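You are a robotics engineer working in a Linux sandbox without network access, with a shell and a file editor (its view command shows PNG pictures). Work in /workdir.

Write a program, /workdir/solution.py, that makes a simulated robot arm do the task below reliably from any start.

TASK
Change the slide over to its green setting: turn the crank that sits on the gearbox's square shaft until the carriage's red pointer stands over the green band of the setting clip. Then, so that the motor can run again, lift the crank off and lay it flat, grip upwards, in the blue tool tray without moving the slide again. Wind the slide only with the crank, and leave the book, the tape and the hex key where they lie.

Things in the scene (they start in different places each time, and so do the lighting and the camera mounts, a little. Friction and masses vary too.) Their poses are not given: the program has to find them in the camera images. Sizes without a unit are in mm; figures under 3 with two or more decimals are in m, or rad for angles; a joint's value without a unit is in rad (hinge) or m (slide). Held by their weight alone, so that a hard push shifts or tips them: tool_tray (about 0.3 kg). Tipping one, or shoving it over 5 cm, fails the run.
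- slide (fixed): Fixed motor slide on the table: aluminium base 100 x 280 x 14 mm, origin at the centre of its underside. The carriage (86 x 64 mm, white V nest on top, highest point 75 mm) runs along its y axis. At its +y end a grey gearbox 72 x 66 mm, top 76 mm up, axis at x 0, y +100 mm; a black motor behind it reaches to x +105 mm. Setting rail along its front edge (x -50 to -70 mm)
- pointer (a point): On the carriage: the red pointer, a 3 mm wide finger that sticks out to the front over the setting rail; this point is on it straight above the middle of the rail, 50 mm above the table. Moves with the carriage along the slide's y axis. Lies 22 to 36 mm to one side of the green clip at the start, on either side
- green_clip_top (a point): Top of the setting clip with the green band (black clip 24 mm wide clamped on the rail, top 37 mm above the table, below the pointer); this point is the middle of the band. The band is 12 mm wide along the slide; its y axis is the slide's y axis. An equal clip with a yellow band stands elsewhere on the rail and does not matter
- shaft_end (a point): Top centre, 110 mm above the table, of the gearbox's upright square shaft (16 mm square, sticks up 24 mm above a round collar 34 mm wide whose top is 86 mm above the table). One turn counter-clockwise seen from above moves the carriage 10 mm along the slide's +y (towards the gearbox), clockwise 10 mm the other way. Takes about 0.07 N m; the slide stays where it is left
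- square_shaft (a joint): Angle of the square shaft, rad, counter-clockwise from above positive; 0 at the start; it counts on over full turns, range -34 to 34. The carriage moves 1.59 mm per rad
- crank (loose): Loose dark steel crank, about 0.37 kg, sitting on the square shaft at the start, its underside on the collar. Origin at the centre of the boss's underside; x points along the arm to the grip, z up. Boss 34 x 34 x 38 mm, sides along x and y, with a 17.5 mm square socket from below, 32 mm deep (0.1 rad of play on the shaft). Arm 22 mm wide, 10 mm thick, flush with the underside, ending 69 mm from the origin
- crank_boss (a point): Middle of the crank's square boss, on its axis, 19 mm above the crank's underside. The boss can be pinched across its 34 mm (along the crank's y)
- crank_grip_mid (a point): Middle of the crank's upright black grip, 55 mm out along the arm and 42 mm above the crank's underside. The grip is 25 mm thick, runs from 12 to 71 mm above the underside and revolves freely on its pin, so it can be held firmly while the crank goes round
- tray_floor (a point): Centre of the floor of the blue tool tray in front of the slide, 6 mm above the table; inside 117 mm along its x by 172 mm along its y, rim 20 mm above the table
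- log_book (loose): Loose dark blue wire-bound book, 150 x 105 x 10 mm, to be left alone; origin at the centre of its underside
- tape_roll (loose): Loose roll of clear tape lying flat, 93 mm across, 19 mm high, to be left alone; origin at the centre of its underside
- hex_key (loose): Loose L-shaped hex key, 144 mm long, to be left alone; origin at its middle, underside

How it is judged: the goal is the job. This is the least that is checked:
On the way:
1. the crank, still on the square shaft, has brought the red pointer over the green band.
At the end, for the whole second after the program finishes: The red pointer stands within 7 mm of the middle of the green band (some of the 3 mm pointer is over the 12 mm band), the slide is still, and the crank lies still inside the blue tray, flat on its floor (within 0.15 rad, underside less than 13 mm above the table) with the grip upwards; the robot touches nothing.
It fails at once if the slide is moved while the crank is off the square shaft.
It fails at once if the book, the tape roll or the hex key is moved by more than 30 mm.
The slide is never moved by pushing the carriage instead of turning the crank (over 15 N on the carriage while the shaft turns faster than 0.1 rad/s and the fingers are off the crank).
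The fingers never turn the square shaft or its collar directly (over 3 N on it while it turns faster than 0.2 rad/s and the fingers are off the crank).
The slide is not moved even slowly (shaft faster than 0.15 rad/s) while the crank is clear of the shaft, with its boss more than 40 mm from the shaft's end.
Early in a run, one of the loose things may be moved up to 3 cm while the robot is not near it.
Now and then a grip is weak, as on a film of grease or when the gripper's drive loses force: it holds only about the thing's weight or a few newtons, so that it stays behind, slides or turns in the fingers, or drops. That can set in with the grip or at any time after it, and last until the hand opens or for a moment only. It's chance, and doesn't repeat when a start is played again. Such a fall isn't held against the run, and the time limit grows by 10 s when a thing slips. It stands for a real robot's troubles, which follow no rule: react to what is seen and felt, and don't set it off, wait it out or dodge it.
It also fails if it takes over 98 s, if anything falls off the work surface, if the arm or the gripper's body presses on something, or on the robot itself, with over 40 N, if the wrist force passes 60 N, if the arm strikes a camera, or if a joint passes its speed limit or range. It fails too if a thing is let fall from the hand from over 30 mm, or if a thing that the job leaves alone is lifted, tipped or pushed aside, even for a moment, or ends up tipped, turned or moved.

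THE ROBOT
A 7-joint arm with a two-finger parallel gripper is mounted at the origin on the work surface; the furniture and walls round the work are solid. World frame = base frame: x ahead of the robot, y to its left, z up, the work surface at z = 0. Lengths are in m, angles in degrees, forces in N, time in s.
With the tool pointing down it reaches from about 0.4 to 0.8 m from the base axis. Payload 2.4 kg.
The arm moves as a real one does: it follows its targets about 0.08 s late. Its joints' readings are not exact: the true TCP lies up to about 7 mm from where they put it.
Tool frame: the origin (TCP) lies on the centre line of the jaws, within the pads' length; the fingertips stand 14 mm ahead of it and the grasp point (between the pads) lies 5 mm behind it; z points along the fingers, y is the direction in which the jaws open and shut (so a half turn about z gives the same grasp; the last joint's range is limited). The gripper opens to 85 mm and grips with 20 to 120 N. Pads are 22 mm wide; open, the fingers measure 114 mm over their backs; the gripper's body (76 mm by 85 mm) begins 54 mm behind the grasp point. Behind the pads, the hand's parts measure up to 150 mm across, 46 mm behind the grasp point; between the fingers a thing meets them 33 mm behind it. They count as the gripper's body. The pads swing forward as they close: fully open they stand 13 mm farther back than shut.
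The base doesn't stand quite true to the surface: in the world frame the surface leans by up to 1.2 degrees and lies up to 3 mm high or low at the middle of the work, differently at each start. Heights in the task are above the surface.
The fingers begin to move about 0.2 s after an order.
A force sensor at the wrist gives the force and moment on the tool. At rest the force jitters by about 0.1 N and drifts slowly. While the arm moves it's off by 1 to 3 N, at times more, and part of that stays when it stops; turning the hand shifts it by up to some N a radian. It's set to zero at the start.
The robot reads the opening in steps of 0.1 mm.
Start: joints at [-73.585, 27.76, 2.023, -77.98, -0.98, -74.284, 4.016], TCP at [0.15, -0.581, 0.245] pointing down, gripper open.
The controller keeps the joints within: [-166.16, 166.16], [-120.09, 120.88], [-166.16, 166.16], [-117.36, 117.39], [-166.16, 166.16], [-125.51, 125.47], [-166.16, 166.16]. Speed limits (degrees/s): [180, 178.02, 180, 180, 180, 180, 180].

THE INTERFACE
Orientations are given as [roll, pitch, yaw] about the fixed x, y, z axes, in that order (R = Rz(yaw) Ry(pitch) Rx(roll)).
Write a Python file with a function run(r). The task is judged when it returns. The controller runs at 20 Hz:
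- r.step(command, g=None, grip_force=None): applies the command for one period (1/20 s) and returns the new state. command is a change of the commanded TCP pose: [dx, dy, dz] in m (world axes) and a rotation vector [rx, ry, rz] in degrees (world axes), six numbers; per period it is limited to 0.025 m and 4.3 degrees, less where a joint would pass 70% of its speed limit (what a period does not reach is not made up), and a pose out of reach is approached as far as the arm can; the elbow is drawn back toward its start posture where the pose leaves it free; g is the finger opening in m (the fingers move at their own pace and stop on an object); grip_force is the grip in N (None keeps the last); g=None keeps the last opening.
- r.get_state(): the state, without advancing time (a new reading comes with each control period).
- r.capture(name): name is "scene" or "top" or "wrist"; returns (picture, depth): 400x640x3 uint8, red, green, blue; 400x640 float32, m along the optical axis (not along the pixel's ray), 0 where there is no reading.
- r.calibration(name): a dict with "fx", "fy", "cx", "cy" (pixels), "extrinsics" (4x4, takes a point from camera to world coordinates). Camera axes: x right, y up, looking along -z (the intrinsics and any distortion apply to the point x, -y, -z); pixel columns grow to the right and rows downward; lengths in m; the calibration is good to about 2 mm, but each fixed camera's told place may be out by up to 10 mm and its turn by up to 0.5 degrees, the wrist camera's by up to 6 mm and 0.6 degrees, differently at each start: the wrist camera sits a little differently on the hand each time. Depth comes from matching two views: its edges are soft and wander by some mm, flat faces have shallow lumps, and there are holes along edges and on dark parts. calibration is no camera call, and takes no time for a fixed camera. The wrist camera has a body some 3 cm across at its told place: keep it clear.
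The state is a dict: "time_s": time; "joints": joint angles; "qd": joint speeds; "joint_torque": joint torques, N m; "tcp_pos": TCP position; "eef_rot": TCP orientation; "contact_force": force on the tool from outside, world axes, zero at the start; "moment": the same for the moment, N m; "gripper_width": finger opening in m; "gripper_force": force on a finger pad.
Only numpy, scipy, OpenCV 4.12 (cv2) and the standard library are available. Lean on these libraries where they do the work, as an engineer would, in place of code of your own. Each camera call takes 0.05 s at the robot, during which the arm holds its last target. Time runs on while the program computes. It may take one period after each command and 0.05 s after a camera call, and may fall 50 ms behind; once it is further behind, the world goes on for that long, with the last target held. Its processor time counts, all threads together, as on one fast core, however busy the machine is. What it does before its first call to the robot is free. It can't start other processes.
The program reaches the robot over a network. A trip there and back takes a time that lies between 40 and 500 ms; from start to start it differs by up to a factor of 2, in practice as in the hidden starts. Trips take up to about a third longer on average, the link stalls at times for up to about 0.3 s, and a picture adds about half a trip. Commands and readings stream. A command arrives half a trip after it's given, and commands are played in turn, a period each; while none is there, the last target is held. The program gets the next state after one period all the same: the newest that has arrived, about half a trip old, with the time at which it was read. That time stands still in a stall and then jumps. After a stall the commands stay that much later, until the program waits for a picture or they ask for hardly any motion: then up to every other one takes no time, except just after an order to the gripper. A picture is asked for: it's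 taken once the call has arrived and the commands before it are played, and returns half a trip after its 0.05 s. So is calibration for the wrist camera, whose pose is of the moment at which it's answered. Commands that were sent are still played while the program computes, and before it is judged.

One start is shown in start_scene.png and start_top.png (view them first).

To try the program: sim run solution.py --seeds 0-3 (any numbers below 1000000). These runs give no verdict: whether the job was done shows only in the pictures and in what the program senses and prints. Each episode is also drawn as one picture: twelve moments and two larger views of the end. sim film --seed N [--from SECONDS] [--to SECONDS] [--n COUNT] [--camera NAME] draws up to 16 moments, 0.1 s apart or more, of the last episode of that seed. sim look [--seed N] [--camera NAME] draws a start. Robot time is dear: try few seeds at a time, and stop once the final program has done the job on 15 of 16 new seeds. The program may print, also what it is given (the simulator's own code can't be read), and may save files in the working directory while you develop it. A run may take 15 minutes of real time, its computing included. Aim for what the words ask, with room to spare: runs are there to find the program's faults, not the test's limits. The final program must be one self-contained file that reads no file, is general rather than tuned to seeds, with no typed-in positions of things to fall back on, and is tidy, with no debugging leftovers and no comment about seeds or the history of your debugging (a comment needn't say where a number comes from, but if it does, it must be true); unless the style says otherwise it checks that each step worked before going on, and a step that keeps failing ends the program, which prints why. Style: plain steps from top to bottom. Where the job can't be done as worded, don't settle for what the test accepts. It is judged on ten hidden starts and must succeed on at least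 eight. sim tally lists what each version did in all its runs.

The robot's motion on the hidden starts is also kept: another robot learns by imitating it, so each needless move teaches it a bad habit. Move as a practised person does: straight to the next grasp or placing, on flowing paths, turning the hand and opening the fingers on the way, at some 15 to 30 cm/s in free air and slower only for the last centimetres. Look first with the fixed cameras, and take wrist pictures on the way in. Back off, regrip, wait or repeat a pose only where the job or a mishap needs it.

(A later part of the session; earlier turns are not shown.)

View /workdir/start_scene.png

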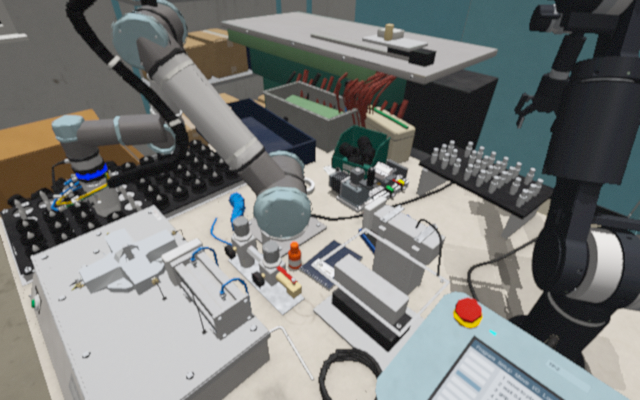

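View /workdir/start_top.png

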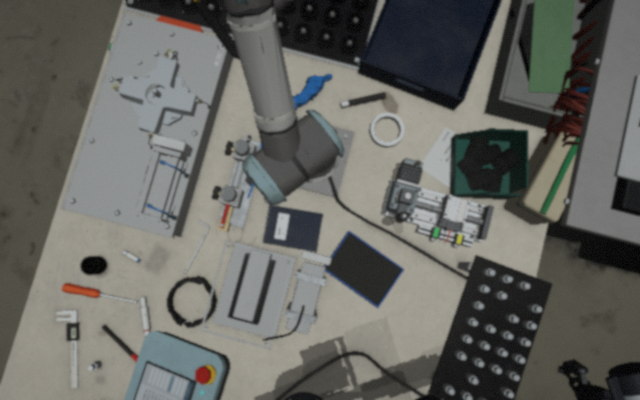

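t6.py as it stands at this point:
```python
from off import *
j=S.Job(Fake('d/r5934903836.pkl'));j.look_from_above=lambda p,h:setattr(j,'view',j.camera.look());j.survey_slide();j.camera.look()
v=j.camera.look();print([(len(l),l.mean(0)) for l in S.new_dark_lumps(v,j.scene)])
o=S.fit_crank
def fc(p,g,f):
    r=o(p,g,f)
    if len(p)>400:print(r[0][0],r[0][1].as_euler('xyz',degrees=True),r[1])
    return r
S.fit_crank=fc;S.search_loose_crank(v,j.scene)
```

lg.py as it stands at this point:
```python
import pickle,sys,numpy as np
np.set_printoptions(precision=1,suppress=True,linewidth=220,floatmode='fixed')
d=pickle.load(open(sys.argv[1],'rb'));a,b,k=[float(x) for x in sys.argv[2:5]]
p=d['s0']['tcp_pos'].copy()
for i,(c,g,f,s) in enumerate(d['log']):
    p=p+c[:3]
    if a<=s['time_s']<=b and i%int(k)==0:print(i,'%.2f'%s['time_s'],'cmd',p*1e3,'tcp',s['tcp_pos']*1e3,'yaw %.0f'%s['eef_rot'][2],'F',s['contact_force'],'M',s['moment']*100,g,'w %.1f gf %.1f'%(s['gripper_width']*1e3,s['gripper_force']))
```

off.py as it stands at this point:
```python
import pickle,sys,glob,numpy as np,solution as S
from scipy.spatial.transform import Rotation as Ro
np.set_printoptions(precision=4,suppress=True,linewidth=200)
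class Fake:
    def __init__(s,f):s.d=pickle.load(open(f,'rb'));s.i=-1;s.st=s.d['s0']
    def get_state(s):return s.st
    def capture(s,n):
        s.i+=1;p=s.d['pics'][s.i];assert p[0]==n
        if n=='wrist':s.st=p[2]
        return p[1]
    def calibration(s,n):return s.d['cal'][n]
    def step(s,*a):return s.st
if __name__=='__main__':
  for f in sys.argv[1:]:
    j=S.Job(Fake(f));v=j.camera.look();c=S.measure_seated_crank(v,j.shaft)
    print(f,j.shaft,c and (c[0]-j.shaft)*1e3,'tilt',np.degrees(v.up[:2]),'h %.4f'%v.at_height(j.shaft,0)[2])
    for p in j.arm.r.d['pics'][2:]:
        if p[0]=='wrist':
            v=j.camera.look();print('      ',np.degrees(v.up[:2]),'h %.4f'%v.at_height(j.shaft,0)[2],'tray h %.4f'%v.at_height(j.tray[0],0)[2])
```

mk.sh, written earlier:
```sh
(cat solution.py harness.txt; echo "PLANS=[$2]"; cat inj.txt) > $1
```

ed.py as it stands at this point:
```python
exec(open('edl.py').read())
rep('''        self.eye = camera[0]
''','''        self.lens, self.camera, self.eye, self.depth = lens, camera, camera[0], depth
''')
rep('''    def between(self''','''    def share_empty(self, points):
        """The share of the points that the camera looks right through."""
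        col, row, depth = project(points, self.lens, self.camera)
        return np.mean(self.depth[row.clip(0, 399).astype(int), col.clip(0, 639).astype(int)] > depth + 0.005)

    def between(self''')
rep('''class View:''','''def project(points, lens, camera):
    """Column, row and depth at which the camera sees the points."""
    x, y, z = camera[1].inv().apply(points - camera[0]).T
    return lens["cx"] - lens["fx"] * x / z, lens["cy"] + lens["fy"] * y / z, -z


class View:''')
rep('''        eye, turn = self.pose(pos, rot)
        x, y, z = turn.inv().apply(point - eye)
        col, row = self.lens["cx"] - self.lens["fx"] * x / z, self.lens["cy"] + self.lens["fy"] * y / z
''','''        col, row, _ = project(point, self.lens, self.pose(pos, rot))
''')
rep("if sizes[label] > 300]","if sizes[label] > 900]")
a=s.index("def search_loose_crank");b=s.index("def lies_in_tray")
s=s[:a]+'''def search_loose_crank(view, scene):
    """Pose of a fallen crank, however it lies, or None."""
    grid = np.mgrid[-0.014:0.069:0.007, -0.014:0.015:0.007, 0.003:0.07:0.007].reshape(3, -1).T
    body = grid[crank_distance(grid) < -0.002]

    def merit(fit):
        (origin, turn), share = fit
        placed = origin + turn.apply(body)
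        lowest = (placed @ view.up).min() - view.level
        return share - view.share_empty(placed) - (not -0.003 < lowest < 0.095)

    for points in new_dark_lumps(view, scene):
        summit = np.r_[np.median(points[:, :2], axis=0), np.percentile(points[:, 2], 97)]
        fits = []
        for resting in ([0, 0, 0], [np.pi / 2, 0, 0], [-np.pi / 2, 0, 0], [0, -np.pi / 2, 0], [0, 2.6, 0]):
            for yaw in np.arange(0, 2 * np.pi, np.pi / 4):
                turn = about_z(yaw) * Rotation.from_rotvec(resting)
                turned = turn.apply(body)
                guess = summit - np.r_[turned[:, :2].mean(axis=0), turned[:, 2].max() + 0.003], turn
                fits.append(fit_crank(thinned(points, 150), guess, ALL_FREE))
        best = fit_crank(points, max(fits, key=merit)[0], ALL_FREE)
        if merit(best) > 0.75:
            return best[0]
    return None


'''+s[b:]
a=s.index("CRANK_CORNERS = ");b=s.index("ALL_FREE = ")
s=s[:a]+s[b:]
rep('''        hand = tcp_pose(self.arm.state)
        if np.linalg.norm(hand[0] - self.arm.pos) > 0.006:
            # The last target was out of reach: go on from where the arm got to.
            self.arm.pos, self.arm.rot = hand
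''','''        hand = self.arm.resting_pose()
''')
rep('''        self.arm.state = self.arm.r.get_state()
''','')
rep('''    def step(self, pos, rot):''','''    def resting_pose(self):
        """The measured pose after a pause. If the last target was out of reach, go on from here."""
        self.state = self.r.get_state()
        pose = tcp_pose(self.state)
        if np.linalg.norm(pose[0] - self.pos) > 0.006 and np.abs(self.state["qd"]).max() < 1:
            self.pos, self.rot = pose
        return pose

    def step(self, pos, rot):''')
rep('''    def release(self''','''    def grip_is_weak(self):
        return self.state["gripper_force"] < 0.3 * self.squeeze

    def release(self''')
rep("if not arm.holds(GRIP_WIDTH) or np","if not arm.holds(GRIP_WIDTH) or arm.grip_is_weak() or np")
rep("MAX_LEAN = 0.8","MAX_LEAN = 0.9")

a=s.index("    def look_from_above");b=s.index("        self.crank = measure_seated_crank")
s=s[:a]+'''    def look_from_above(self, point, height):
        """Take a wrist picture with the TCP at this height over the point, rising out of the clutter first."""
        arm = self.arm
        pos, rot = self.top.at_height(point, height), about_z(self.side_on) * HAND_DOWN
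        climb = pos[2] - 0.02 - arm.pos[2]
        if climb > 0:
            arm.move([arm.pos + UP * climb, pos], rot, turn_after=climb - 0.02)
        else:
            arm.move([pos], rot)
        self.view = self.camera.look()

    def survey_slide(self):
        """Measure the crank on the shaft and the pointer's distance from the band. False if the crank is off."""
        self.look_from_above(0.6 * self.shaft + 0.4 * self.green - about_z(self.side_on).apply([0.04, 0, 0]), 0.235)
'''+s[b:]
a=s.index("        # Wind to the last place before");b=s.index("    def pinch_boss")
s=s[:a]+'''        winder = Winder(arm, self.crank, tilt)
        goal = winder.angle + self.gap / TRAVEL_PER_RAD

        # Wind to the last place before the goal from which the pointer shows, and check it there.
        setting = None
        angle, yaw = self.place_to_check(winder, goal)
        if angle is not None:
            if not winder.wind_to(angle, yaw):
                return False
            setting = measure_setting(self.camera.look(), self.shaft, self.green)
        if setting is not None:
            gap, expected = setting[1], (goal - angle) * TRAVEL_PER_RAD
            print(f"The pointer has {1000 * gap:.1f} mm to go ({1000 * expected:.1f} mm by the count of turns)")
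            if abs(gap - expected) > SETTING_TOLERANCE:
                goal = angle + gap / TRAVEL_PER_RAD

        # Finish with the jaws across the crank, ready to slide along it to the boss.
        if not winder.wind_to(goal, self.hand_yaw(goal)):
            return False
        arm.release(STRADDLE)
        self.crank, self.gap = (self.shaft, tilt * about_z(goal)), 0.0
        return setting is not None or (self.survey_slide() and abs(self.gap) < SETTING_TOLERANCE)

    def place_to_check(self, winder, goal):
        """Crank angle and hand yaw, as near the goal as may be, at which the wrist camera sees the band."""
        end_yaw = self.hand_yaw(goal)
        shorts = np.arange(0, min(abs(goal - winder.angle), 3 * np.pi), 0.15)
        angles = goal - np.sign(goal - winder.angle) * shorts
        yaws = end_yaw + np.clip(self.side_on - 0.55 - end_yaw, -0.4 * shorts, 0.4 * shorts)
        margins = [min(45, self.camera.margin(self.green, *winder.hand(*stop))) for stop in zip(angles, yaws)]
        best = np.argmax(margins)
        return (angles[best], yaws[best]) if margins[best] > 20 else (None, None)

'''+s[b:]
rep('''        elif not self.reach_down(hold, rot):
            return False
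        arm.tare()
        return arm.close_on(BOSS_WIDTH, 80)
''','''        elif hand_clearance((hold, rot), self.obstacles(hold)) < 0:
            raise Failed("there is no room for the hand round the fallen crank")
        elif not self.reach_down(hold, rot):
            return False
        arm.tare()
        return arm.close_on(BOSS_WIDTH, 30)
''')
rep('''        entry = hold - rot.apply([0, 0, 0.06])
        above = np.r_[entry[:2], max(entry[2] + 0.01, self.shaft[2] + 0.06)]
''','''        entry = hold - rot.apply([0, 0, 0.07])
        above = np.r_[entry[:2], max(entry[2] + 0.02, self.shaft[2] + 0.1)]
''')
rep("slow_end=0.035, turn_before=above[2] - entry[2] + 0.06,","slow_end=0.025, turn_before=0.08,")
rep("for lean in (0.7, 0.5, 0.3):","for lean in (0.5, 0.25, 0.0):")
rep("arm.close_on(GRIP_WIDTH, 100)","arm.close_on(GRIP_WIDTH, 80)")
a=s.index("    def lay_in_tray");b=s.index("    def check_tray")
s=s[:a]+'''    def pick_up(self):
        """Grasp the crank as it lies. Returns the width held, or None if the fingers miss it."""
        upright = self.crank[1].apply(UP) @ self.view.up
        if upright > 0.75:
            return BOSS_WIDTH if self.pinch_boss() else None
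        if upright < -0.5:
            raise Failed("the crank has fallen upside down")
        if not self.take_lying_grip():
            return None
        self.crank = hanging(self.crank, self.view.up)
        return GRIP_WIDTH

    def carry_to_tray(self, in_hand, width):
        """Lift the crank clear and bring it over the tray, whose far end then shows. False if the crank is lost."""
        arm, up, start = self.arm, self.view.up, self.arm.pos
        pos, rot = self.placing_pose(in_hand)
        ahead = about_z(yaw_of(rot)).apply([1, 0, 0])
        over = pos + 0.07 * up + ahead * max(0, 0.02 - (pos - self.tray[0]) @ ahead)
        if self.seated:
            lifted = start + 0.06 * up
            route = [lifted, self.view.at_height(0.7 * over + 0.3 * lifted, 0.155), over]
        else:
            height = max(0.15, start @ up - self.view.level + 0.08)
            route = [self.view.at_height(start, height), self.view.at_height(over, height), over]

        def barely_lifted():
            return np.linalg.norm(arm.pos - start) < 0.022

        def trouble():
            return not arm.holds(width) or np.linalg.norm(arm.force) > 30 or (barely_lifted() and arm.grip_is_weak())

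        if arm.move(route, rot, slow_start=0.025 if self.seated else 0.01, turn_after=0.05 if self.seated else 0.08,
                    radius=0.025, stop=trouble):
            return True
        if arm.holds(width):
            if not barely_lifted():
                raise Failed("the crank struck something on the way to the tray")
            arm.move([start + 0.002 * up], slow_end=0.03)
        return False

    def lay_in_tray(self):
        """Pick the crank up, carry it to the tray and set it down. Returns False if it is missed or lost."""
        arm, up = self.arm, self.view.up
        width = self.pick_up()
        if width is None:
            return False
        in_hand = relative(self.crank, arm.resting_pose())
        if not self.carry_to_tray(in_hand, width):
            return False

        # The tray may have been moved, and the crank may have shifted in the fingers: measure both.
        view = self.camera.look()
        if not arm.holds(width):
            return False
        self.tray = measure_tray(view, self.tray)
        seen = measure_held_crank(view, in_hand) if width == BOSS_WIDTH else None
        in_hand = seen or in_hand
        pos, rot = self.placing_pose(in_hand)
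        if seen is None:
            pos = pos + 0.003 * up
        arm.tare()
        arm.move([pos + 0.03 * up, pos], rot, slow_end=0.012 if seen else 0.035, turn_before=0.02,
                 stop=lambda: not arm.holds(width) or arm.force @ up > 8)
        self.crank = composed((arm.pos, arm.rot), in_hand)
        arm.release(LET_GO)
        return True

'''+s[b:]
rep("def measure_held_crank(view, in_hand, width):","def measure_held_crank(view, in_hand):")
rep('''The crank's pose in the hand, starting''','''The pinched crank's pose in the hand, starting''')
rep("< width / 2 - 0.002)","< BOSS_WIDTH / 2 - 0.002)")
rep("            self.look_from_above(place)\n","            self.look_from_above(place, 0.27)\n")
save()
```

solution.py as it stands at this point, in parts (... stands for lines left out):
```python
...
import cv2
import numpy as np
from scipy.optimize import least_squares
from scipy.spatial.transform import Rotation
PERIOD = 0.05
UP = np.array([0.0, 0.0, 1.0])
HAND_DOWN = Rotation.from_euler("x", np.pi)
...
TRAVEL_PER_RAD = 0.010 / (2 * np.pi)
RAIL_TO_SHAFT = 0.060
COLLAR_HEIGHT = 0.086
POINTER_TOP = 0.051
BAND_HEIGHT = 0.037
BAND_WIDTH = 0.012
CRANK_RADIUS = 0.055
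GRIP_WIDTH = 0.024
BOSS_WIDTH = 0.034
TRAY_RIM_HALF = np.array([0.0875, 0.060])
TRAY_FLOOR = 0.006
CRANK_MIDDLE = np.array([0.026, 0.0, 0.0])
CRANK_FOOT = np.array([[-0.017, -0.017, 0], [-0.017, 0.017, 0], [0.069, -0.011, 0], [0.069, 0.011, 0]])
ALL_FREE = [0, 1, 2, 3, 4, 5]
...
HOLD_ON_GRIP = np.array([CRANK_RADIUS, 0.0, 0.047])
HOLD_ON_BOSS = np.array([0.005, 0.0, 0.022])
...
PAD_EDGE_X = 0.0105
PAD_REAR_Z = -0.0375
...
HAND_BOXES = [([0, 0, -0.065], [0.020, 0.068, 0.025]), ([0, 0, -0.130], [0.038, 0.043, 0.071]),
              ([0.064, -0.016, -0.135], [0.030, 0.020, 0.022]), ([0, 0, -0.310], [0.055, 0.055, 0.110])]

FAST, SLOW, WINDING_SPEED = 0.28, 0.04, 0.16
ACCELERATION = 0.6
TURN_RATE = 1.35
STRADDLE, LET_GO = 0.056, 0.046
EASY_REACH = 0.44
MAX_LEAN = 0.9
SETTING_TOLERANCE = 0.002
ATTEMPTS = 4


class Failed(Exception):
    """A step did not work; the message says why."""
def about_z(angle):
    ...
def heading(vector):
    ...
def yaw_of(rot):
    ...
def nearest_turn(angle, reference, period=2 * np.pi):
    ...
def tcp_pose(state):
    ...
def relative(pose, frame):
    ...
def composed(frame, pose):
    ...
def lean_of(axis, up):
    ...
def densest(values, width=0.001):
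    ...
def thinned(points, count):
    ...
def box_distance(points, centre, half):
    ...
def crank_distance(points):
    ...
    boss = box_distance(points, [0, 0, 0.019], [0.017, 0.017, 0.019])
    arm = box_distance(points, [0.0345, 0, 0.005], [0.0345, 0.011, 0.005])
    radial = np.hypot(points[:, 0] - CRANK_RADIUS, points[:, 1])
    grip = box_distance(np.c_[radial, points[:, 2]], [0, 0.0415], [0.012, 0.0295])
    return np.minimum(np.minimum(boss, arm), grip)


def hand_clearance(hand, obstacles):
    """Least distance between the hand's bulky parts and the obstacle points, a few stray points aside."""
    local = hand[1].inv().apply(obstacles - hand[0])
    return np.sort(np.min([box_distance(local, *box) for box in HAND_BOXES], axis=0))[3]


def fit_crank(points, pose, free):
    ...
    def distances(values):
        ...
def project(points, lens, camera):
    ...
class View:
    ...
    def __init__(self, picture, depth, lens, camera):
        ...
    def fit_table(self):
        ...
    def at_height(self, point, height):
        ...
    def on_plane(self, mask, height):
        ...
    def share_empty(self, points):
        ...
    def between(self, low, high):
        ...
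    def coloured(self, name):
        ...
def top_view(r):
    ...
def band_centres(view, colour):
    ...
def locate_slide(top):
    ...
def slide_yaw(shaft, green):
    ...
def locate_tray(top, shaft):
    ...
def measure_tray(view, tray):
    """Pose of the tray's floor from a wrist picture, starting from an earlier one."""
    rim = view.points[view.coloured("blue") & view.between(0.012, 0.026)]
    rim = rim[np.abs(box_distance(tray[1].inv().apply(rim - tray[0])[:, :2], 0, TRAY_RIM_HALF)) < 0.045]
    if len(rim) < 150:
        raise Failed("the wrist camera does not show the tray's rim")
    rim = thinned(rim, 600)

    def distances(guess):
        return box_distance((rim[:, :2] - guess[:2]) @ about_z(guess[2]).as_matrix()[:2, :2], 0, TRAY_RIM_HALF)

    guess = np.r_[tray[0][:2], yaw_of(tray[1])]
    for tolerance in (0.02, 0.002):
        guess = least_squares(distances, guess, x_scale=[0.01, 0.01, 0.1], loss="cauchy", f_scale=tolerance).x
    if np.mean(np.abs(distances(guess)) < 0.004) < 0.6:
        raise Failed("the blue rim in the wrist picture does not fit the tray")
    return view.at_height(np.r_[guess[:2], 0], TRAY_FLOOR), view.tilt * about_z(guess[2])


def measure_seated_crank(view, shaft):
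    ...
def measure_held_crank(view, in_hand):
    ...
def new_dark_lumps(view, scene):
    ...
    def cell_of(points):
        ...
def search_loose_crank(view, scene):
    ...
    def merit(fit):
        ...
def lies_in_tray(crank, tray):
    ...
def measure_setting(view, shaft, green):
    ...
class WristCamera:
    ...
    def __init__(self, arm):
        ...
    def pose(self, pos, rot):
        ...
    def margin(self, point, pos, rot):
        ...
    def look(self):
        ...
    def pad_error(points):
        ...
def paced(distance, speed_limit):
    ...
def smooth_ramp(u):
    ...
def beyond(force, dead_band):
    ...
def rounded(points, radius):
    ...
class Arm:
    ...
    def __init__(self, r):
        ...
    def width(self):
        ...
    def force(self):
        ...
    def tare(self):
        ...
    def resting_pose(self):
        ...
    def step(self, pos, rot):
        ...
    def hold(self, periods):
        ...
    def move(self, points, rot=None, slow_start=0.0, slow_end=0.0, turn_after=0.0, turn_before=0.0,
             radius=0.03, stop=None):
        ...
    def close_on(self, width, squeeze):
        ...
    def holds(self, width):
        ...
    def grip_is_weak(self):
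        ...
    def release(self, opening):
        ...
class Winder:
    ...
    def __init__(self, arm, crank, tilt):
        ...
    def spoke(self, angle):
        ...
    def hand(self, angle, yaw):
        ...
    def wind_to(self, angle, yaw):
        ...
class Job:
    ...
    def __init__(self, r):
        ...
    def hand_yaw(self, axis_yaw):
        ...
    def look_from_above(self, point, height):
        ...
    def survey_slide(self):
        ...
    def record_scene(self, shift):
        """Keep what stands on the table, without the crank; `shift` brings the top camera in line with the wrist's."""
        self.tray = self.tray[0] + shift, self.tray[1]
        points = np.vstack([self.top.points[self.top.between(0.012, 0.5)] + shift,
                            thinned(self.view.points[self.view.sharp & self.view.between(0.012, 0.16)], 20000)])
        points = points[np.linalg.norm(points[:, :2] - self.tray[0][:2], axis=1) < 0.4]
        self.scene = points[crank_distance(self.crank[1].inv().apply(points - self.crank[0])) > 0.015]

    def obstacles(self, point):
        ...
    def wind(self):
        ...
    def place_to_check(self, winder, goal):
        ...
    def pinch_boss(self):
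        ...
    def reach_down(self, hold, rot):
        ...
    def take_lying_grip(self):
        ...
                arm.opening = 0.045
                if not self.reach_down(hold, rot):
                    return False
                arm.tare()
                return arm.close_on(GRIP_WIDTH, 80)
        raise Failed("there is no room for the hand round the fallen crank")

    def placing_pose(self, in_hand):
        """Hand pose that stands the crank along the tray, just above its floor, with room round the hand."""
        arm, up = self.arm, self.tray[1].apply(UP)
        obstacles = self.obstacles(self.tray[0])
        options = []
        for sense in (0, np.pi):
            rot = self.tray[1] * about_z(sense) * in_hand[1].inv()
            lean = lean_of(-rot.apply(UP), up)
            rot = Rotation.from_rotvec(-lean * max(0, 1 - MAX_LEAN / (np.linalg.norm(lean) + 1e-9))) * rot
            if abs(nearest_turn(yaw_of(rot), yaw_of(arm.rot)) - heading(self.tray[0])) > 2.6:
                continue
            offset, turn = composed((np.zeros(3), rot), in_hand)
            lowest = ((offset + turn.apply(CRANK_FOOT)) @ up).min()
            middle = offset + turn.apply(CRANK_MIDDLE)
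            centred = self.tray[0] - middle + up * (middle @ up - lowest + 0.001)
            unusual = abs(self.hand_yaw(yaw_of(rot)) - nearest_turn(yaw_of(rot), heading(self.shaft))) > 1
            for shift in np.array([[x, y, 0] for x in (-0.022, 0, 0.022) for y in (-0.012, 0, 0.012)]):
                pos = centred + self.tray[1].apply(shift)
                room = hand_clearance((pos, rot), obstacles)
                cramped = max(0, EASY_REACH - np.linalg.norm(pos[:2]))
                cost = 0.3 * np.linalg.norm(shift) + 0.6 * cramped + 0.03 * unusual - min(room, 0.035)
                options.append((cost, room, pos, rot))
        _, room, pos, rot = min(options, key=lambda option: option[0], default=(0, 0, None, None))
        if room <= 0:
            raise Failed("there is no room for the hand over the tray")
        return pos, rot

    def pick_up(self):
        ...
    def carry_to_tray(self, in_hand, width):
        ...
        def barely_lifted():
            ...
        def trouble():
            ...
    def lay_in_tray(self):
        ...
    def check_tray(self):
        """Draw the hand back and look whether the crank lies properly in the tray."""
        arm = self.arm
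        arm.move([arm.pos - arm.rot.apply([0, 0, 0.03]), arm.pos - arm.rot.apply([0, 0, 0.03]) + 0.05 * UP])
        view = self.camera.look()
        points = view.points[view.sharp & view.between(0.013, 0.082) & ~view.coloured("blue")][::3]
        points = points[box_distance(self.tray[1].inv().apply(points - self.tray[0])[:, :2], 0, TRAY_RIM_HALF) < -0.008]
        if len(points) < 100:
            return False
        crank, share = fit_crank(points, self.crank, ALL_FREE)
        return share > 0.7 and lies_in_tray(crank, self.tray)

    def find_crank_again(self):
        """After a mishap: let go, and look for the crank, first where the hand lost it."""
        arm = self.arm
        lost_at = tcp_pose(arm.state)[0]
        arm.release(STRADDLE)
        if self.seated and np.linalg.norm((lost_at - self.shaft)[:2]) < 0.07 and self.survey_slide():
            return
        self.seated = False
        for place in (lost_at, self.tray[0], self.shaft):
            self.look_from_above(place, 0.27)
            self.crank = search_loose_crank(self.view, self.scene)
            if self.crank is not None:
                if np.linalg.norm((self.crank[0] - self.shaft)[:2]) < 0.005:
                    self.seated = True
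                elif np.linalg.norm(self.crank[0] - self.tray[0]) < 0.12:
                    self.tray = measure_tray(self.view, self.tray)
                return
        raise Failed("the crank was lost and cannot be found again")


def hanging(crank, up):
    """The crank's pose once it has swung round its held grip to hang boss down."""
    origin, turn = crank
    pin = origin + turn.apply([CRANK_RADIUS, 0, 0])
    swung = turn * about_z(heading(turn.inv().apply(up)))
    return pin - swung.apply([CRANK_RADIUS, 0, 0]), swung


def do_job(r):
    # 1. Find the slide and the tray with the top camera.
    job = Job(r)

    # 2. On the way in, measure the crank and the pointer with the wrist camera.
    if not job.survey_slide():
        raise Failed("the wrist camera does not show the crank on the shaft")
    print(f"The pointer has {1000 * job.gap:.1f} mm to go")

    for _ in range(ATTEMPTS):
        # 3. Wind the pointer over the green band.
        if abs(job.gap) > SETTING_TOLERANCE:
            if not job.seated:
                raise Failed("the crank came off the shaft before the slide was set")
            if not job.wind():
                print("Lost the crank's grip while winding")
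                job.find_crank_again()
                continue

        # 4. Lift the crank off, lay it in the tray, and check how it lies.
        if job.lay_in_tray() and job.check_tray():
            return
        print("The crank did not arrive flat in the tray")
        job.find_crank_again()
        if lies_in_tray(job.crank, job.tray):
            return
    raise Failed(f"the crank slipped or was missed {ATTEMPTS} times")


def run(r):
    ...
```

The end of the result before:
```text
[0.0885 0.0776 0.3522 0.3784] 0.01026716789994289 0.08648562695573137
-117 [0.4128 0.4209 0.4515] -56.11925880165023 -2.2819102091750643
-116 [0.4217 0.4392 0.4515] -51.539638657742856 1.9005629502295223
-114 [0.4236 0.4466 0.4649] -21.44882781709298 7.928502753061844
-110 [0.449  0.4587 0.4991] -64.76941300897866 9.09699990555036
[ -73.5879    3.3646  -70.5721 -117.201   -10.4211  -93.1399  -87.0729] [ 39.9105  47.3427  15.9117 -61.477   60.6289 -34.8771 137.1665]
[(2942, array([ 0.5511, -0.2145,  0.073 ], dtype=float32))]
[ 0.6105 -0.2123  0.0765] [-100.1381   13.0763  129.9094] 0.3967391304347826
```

```bash
cd /workdir; cat > ed.py <<'E'
exec(open('edl.py').read())
rep("EASY_REACH = 0.44\n","NEAREST_REACH, EASY_REACH = 0.41, 0.44\n")
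rep('''def hand_clearance(''','''def hanging(crank, up):
    """The crank's pose once it has swung round its held grip to hang boss down."""
    origin, turn = crank
    pin = origin + turn.apply([CRANK_RADIUS, 0, 0])
    swung = turn * about_z(heading(turn.inv().apply(up)))
    return pin - swung.apply([CRANK_RADIUS, 0, 0]), swung


def wrist_reach(hand):
    """The wrist's distance from the base axis; too small a one folds the elbow to its limit."""
    return np.linalg.norm((hand[0] - hand[1].apply([0, 0, 0.3]))[:2])


def is_upright(hand):
    return hand[1].apply(UP)[2] < -np.cos(0.4)


def hand_clearance(''')
a=s.index("def hanging(crank, up):",s.index("class Job"));b=s.index("def do_job")
s=s[:a]+s[b:]
rep('''    grid = np.mgrid[-0.014:0.069:0.007, -0.014:0.015:0.007, 0.003:0.07:0.007].reshape(3, -1).T
    body = grid[crank_distance(grid) < -0.002]
''','''    body = crank_body()
''')
rep('''def hanging(''','''def crank_body():
    """A grid of points inside the crank, in its own frame."""
    grid = np.mgrid[-0.014:0.069:0.007, -0.014:0.015:0.007, 0.003:0.07:0.007].reshape(3, -1).T
    return grid[crank_distance(grid) < -0.002]


def hanging(''')
rep('''    """Pose of the tray's floor from a wrist picture, starting from an earlier one."""''','''    """Pose of the tray's floor from a wrist picture, starting from an earlier one; None if it does not show."""''')
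rep('''        raise Failed("the wrist camera does not show the tray's rim")''','        return None')
rep('''        raise Failed("the blue rim in the wrist picture does not fit the tray")''','        return None')
rep('''        self.scene = points[crank_distance(self.crank[1].inv().apply(points - self.crank[0])) > 0.015]
''','''        points = points[crank_distance(self.crank[1].inv().apply(points - self.crank[0])) > 0.015]
        grid = np.mgrid[-0.036:0.037:0.004, -0.036:0.037:0.004].reshape(2, -1).T
        gearbox = np.c_[grid, np.where(np.abs(grid).max(axis=1) < 0.013, 0.024, 0.0)]
        self.scene = np.vstack([points, self.crank[0] + about_z(slide_yaw(self.shaft, self.green)).apply(gearbox)])
''')
a=s.index("    def pinch_boss");b=s.index("    def placing_pose")
s=s[:a]+'''    def boss_grasp(self, pitch=0.0):
        """Hand pose that pinches the boss, pitched about the jaws' axis."""
        origin, turn = self.crank
        flip = about_z(self.hand_yaw(yaw_of(turn)) - yaw_of(turn))
        return origin + turn.apply(HOLD_ON_BOSS), turn * Rotation.from_rotvec([0, pitch, 0]) * flip * HAND_DOWN

    def fallen_grasp(self):
        """A free and reachable grasp on the fallen crank, and its width.

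        An upright crank is taken by the boss; any other by the grip, with the hand leaning so as to stand it up.
        """
        (origin, turn), view = self.crank, self.view
        axis = turn.apply(UP)
        tipped = np.arccos(axis @ view.up)
        options = [(self.boss_grasp(pitch), BOSS_WIDTH) for pitch in (0, 0.35, -0.35) if tipped < 0.7]
        grip = origin + turn.apply([CRANK_RADIUS, 0, 0.053])
        hold = view.at_height(grip, grip @ view.up - view.level + 0.006 * np.sin(tipped))
        for lean in np.minimum([0.5, 0.25, 0.0], tipped) if tipped < 2.1 else []:
            leaning = Rotation.from_rotvec(about_z(heading(axis)).apply([0, lean, 0]))
            options.append(((hold, view.tilt * leaning * about_z(self.hand_yaw(heading(axis))) * HAND_DOWN), GRIP_WIDTH))
        obstacles = np.vstack([self.obstacles(origin), origin + turn.apply(crank_body())])
        for hand, width in options:
            if wrist_reach(hand) > NEAREST_REACH and hand_clearance(hand, obstacles) > 0.005:
                return hand, width
        raise Failed("the crank has fallen where, or in a way that, the hand cannot take it")

    def pick_up(self):
        """Grasp the crank as it lies. Returns the width held, or None if the fingers miss it."""
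        arm = self.arm
        (hold, rot), width = (self.boss_grasp(), BOSS_WIDTH) if self.seated else self.fallen_grasp()
        arm.opening = width + 0.022
        if np.linalg.norm(arm.pos - hold) < 0.07:
            # The fingers are still astride the crank: slide along it.
            arm.move([hold - rot.apply([0, 0, 0.02]), hold], rot, radius=0.02)
        else:
            entry = hold - rot.apply([0, 0, 0.07])
            above = np.r_[entry[:2], max(entry[2] + 0.02, self.shaft[2] + 0.1)]
            arm.tare()
            if not arm.move([above, entry, hold], rot, slow_end=0.03, turn_before=0.08,
                            stop=lambda: np.linalg.norm(arm.force) > 10):
                return None
        arm.tare()
        if not arm.close_on(width, 25 if width == BOSS_WIDTH else 80):
            return None
        if width == GRIP_WIDTH and self.crank[1].apply(UP) @ self.view.up < 0.97:
            self.crank = hanging(self.crank, self.view.up)
        return width

'''+s[b:]
a=s.index("    def pick_up(self):",s.index("    def placing_pose"));b=s.index("    def carry_to_tray")
s=s[:a]+s[b:]
rep('''                cramped = max(0, EASY_REACH - np.linalg.norm(pos[:2]))
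''','''                cramped = max(0, EASY_REACH - wrist_reach((pos, rot)))
''')
rep('''            height = max(0.15, start @ up - self.view.level + 0.08)
            route = [self.view.at_height(start, height), self.view.at_height(over, height), over]
''','''            route = [self.view.at_height(start, 0.2), self.view.at_height(over, 0.2), over]
''')
a=s.index("        # The tray may have been moved");b=s.index("        pos, rot = self.placing_pose(in_hand)\n        if seen is None")
s=s[:a]+'''        # The tray may have been moved, and the crank may have shifted in the fingers: measure both.
        seen = None
        if is_upright((arm.pos, arm.rot)):
            view = self.camera.look()
            if not arm.holds(width):
                return False
            self.tray = measure_tray(view, self.tray)
            if self.tray is None:
                raise Failed("the wrist camera does not show the tray")
            seen = measure_held_crank(view, in_hand) if width == BOSS_WIDTH else None
            in_hand = seen or in_hand

'''+s[b:]
rep('''        arm.move([arm.pos - arm.rot.apply([0, 0, 0.03]), arm.pos - arm.rot.apply([0, 0, 0.03]) + 0.05 * UP])
''','''        clear = arm.pos - arm.rot.apply([0, 0, 0.03])
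        arm.move([clear, clear + 0.05 * UP])
        if not is_upright((arm.pos, arm.rot)):
            return False
''')
rep('''        lost_at = tcp_pose(arm.state)[0]
        arm.release(STRADDLE)
''','''        lost_at = tcp_pose(arm.state)[0]
        if arm.width < LET_GO - 0.004:
            arm.release(STRADDLE)
        arm.come_to_rest()
''')
rep('''                if np.linalg.norm((self.crank[0] - self.shaft)[:2]) < 0.005:
                    self.seated = True
                elif np.linalg.norm(self.crank[0] - self.tray[0]) < 0.12:
                    self.tray = measure_tray(self.view, self.tray)
''','''                self.tray = measure_tray(self.view, self.tray) or self.tray
''')
rep('''    def resting_pose(self):
        """The measured pose after a pause. If the last target was out of reach, go on from here."""
        self.state = self.r.get_state()
        pose = tcp_pose(self.state)
        if np.linalg.norm(pose[0] - self.pos) > 0.006 and np.abs(self.state["qd"]).max() < 1:
            self.pos, self.rot = pose
        return pose
''','''    def come_to_rest(self):
        """Wait until the arm is at its target; returns the measured pose.

        If it stands still elsewhere, the target was out of reach: go on from where it is.
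        """
        self.state = self.r.get_state()
        still_since = self.state["time_s"]
        for _ in range(40):
            if np.linalg.norm(self.state["tcp_pos"] - self.pos) < 0.005:
                break
            self.hold(1)
            if np.abs(self.state["qd"]).max() > 1:
                still_since = self.state["time_s"]
            elif self.state["time_s"] > still_since + 0.5:
                self.pos, self.rot = tcp_pose(self.state)
        return tcp_pose(self.state)
''')
s=s.replace("resting_pose()","come_to_rest()")
rep('"The crank did not arrive flat in the tray"','"The crank is not seen flat in the tray: looking for it"')
save()
E
python3 ed.py; python3 t6.py; sed -i "s/else 30)/else 25)/" inj.txt;  sh mk.sh i3.py "('carry',.03)";  sh mk.sh i4.py "('carry',.075)"
 sim run i3.py --seeds 23,25;  sim run i4.py --seeds 26,28
```

```text
[(1630, array([ 0.5103, -0.2043,  0.0602], dtype=float32))]
[ 0.5168 -0.2028  0.011 ] [  0.398  -22.9041 162.978 ] 0.9840490797546012
seed 23: ran (32.09 s, 1.25 s of it while the program computed)
  peaks (forces smoothed over 0.04 s; joint_speed as a share of its limit): {'wrist_N': 21.22, 'joint_speed': 0.66}
  printed:
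    The pointer has -29.1 mm to go
    The pointer has -10.8 mm to go (-10.7 mm by the count of turns)
      . INJECT ('carry', 0.03) 15.275
    The crank is not seen flat in the tray: looking for it
      . search_loose_crank ([515.5, -200.4, 28.8], [97.1, -14.7, 132.8])
      . lies_in_tray (([35.1, -90.6, 17.7], [96.8, -14.7, 80.7]), False)
    The crank is not seen flat in the tray: looking for it
      . search_loose_crank ([435.2, -134.3, 26.2], [90.5, -0.8, -128.2])
      . lies_in_tray (([35.9, -37.0, 16.9], [90.6, -0.5, 163.8]), False)
    Stopped: the crank has fallen where, or in a way that, the hand cannot take it
    d/r6200562978.pkl
seed 25: ran (30.47 s, 0.86 s of it while the program computed)
  peaks (forces smoothed over 0.04 s; joint_speed as a share of its limit): {'wrist_N': 6.99, 'joint_speed': 0.42}
  printed:
    The pointer has -32.6 mm to go
    The pointer has -4.3 mm to go (-4.3 mm by the count of turns)
      . INJECT ('carry', 0.03) 15.6
    The crank is not seen flat in the tray: looking for it
      . search_loose_crank ([480.0, -257.9, 2.8], [-0.2, -0.0, -161.5])
      . lies_in_tray (([-31.3, -110.6, -6.0], [0.2, 0.6, 150.3]), False)
      . measure_held_crank ([-4.5, 0.5, 21.7], [180.0, 0.7, -0.0])
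      . lies_in_tray (([25.5, 0.0, 0.2], [0.6, 0.4, 179.5]), True)
    Done: the slide is at its green setting and the crank lies in the tray
    d/r6199408858.pkl
seed 23 drawn, picture: /workdir/pics/film_43_23.png
seed 25 drawn, picture: /workdir/pics/film_43_25.png
2 run
seed 26: ran (21.52 s, 0.66 s of it while the program computed)
  peaks (forces smoothed over 0.04 s; joint_speed as a share of its limit): {'wrist_N': 8.81, 'joint_speed': 0.4}
  printed:
    The pointer has 30.1 mm to go
    The pointer has 7.2 mm to go (7.4 mm by the count of turns)
      . INJECT ('carry', 0.075) 16.0083
    The crank is not seen flat in the tray: looking for it
      . search_loose_crank ([497.4, -202.4, 15.5], [90.7, -0.4, 71.5])
      . lies_in_tray (([-8.2, -82.1, 10.9], [90.1, -0.2, 18.3]), False)
    Stopped: the crank has fallen where, or in a way that, the hand cannot take it
    d/r6238420231.pkl
seed 28: ran (29.45 s, 1.15 s of it while the program computed)
  peaks (forces smoothed over 0.04 s; joint_speed as a share of its limit): {'wrist_N': 8.71, 'joint_speed': 0.68}
  printed:
    The pointer has -24.7 mm to go
    The pointer has -6.5 mm to go (-6.2 mm by the count of turns)
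      . INJECT ('carry', 0.075) 14.4417
    The crank is not seen flat in the tray: looking for it
      . search_loose_crank ([490.8, -119.0, 18.1], [-89.8, 0.0, -112.8])
      . lies_in_tray (([75.8, -66.6, 11.2], [-90.4, -0.3, -166.6]), False)
    The crank is not seen flat in the tray: looking for it
      . search_loose_crank ([405.0, -134.6, 6.8], [0.8, 0.7, -116.9])
      . lies_in_tray (([16.2, -6.5, 0.2], [0.2, 0.5, -170.2]), True)
    Done: the slide is at its green setting and the crank lies in the tray
    d/r6247628334.pkl
seed 26 drawn, picture: /workdir/pics/film_45_26.png
seed 28 drawn, picture: /workdir/pics/film_45_28.png
2 run
```

```bash
cd /workdir; sim film --seed 23 --from 21 --to 28.5 --n 16 --camera wrist; python3 lg.py d/r6200562978.pkl 21.5 28.5 4; cat > t7.py <<'E'
from off import *
o=S.hand_clearance
def hc(h,ob):
    r=o(h,ob);print('   clear',round(r,3),'reach',round(S.wrist_reach(h),3));return r
S.hand_clearance=hc
w=S.wrist_reach
for f in sys.argv[1:]:
    j=S.Job(Fake(f));j.look_from_above=lambda p,h:setattr(j,'view',j.camera.look());j.survey_slide();j.camera.look()
    for p in j.arm.r.d['pics'][3:-1]:j.view=j.camera.look()
    j.crank=S.search_loose_crank(j.view,j.scene);S.NEAREST_REACH=0;print(f,j.shaft)
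    try:j.fallen_grasp()
    except Exception as e:print(e)
E
python3 t7.py d/r6200562978.pkl d/r6238420231.pkl
```

```text
picture: /workdir/pics/part_2_23.png
384 21.60 cmd [ 525.2 -116.2   87.9] tcp [ 529.6 -112.9  120.4] yaw -135 F [-0.4 -1.8  0.1] M [ 13.2 -17.1  -3.4] 0.046 w 46.0 gf 0.0
388 21.80 cmd [ 522.0 -119.4   70.0] tcp [ 523.4 -116.3   83.3] yaw -135 F [ 0.0 -1.1 -1.0] M [ 14.1 -12.3  -2.6] 0.046 w 46.0 gf 0.0
392 22.00 cmd [ 520.5 -120.8   62.2] tcp [ 521.6 -119.8   69.6] yaw -135 F [-0.6 -1.4  0.2] M [ 11.0 -11.5  -3.4] 0.046 w 46.0 gf 0.0
396 22.15 cmd [ 519.1 -122.2   54.5] tcp [ 521.1 -120.9   64.3] yaw -135 F [-0.7 -1.1  0.4] M [ 12.1 -12.5  -3.1] 0.046 w 46.0 gf 0.0
400 22.39 cmd [ 517.7 -123.6   46.9] tcp [ 519.2 -122.6   55.4] yaw -135 F [-0.2 -0.8  0.1] M [ 11.6 -12.1  -3.0] 0.046 w 46.0 gf 0.0
404 22.60 cmd [ 516.8 -124.4   42.4] tcp [ 517.6 -124.0   47.2] yaw -135 F [-0.4 -1.1 -0.2] M [ 13.9 -11.8  -2.1] 0.046 w 46.0 gf 0.0
408 22.76 cmd [ 516.8 -124.4   42.4] tcp [ 516.5 -124.8   43.2] yaw -135 F [-0.6 -1.2 -0.2] M [ 11.1 -10.4  -4.0] 0.0 w 46.0 gf 0.0
412 23.00 cmd [ 516.8 -124.4   42.4] tcp [ 516.6 -124.8   42.6] yaw -135 F [-0.4 -1.2 -0.0] M [ 11.5 -12.8  -4.1] 0.0 w 35.3 gf 0.0
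416 23.20 cmd [ 516.8 -124.4   43.4] tcp [ 517.1 -125.0   43.4] yaw -135 F [ 0.5 -2.0  0.9] M [ -2.8 -16.4   0.3] 0.0 w 21.6 gf 78.3
420 23.40 cmd [ 516.9 -124.4   49.1] tcp [ 517.1 -124.9   44.0] yaw -135 F [ 0.2 -2.1 -1.1] M [  4.5 -27.1   4.1] 0.0 w 21.6 gf 78.3
424 23.59 cmd [ 516.9 -124.3   68.1] tcp [ 516.6 -124.4   49.2] yaw -135 F [-0.0 -1.4 -1.9] M [ 21.3 -34.9   1.8] 0.0 w 21.6 gf 78.3
428 23.80 cmd [ 517.1 -124.2  110.4] tcp [ 515.6 -124.6   68.1] yaw -135 F [ 0.6 -2.4 -3.0] M [ 10.8 -41.9   6.4] 0.0 w 21.6 gf 78.5
432 23.99 cmd [ 517.3 -124.1  163.3] tcp [ 516.0 -124.2  108.0] yaw -135 F [-1.0 -1.5 -5.4] M [ 37.5 -36.3  -5.2] 0.0 w 21.6 gf 78.5
436 24.19 cmd [ 511.7 -127.5  199.1] tcp [ 518.7 -121.9  160.5] yaw -134 F [ 0.7  0.3 -3.6] M [ 35.1 -18.4  -7.6] 0.0 w 21.6 gf 78.5
440 24.39 cmd [ 480.8 -146.2  205.1] tcp [ 513.3 -127.4  201.6] yaw -133 F [ 1.7 -0.7 -2.2] M [ -8.6 -18.2  -3.8] 0.0 w 21.6 gf 78.6
444 24.59 cmd [ 444.7 -168.2  205.3] tcp [ 482.8 -143.5  208.5] yaw -131 F [-1.2 -0.6 -4.1] M [-19.1  34.5   0.9] 0.0 w 21.6 gf 78.6
448 24.80 cmd [ 415.0 -186.2  199.1] tcp [ 444.5 -168.0  209.1] yaw -130 F [-0.3 -1.4 -3.5] M [-63.0  50.9  -3.5] 0.0 w 21.6 gf 78.6
452 24.99 cmd [ 411.1 -188.6  174.2] tcp [ 415.2 -189.0  202.4] yaw -129 F [-1.1 -2.3 -2.4] M [-89.5  73.2  -6.5] 0.0 w 21.6 gf 78.7
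456 25.19 cmd [ 411.0 -188.6  167.2] tcp [ 409.3 -191.3  176.7] yaw -128 F [-0.3 -0.7 -4.8] M [-93.1  79.9   4.3] 0.0 w 21.6 gf 78.7
460 25.40 cmd [ 412.7 -186.5  160.9] tcp [ 410.9 -189.3  169.0] yaw -128 F [-0.2 -1.0 -3.7] M [-92.8  70.3  -4.4] 0.0 w 21.6 gf 78.7
464 25.60 cmd [ 418.0 -179.7  140.1] tcp [ 413.2 -187.9  163.4] yaw -128 F [-0.5 -1.3 -3.6] M [-88.4  69.7  -8.5] 0.0 w 21.6 gf 78.8
468 25.80 cmd [ 419.7 -177.4  130.1] tcp [ 417.6 -180.0  141.1] yaw -128 F [-0.5 -0.9 -5.0] M [-96.9  74.0  -3.5] 0.0 w 21.6 gf 78.7
472 26.00 cmd [ 420.5 -176.4  122.4] tcp [ 419.6 -177.8  130.7] yaw -128 F [-0.2 -1.4 -4.3] M [-92.3  72.5  -1.8] 0.0 w 21.6 gf 78.7
476 26.19 cmd [ 420.7 -176.0  114.6] tcp [ 420.6 -176.9  123.9] yaw -128 F [-0.3 -0.9 -3.8] M [-93.8  73.7  -6.2] 0.0 w 21.6 gf 78.7
480 26.38 cmd [ 420.7 -176.1  106.7] tcp [ 421.1 -175.8  116.2] yaw -128 F [-0.1 -0.9 -3.9] M [-93.8  71.1  -4.9] 0.0 w 21.6 gf 78.7
484 26.60 cmd [ 420.7 -176.1  101.2] tcp [ 421.3 -175.1  109.5] yaw -128 F [-3.9 -2.1 12.3] M [104.7 -56.6  31.8] 0.046 w 21.6 gf 80.3
488 26.80 cmd [ 420.7 -176.1  101.2] tcp [ 421.7 -174.5  106.0] yaw -128 F [-4.9 -2.4 20.5] M [ 227.2 -146.6   45.3] 0.046 w 21.6 gf 81.1
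492 27.00 cmd [ 420.6 -176.2  101.3] tcp [ 421.7 -176.6  102.9] yaw -128 F [-0.3 -0.5  0.1] M [-38.7  32.5  -3.1] 0.046 w 37.4 gf 0.0
496 27.20 cmd [ 415.2 -183.1  108.3] tcp [ 421.0 -176.4  102.3] yaw -128 F [-0.2 -0.9  0.4] M [-40.5  31.1  -3.6] 0.046 w 46.0 gf 0.0
500 27.40 cmd [ 406.6 -194.2  136.0] tcp [ 415.0 -180.8  108.1] yaw -128 F [-0.2 -0.2 -0.2] M [-40.8  33.1  -3.9] 0.046 w 46.0 gf 0.0
504 27.60 cmd [ 406.3 -194.6  163.4] tcp [ 406.2 -194.9  135.6] yaw -128 F [-0.7 -1.6 -0.0] M [-42.4  34.0  -3.9] 0.046 w 46.0 gf 0.0
508 27.79 cmd [ 406.3 -194.6  170.0] tcp [ 406.1 -196.3  164.4] yaw -128 F [-0.3 -1.1  1.0] M [-36.5  29.7  -4.4] 0.046 w 46.0 gf 0.0
512 28.00 cmd [ 406.3 -194.6  173.3] tcp [ 405.9 -195.7  171.0] yaw -128 F [-0.2 -1.1 -0.3] M [-40.1  34.1  -4.2] 0.046 w 46.0 gf 0.0
516 28.20 cmd [ 406.3 -194.6  196.1] tcp [ 406.0 -194.2  173.2] yaw -128 F [ 0.0 -0.5 -0.8] M [-42.8  34.5  -2.0] 0.046 w 46.0 gf 0.0
520 28.39 cmd [ 406.3 -194.6  228.3] tcp [ 406.1 -194.7  195.1] yaw -128 F [-0.8 -1.0 -0.4] M [-42.0  33.8  -3.8] 0.046 w 46.0 gf 0.0
d/r6200562978.pkl [ 0.6029 -0.2246  0.0911]
   clear 0.004 reach 0.254
   clear 0.032 reach 0.318
d/r6238420231.pkl [ 0.5848 -0.2421  0.0847]
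   clear -0.013 reach 0.736
   clear -0.015 reach 0.666
   clear -0.012 reach 0.592
the crank has fallen where, or in a way that, the hand cannot take it
```

View /workdir/pics/part_2_23.png

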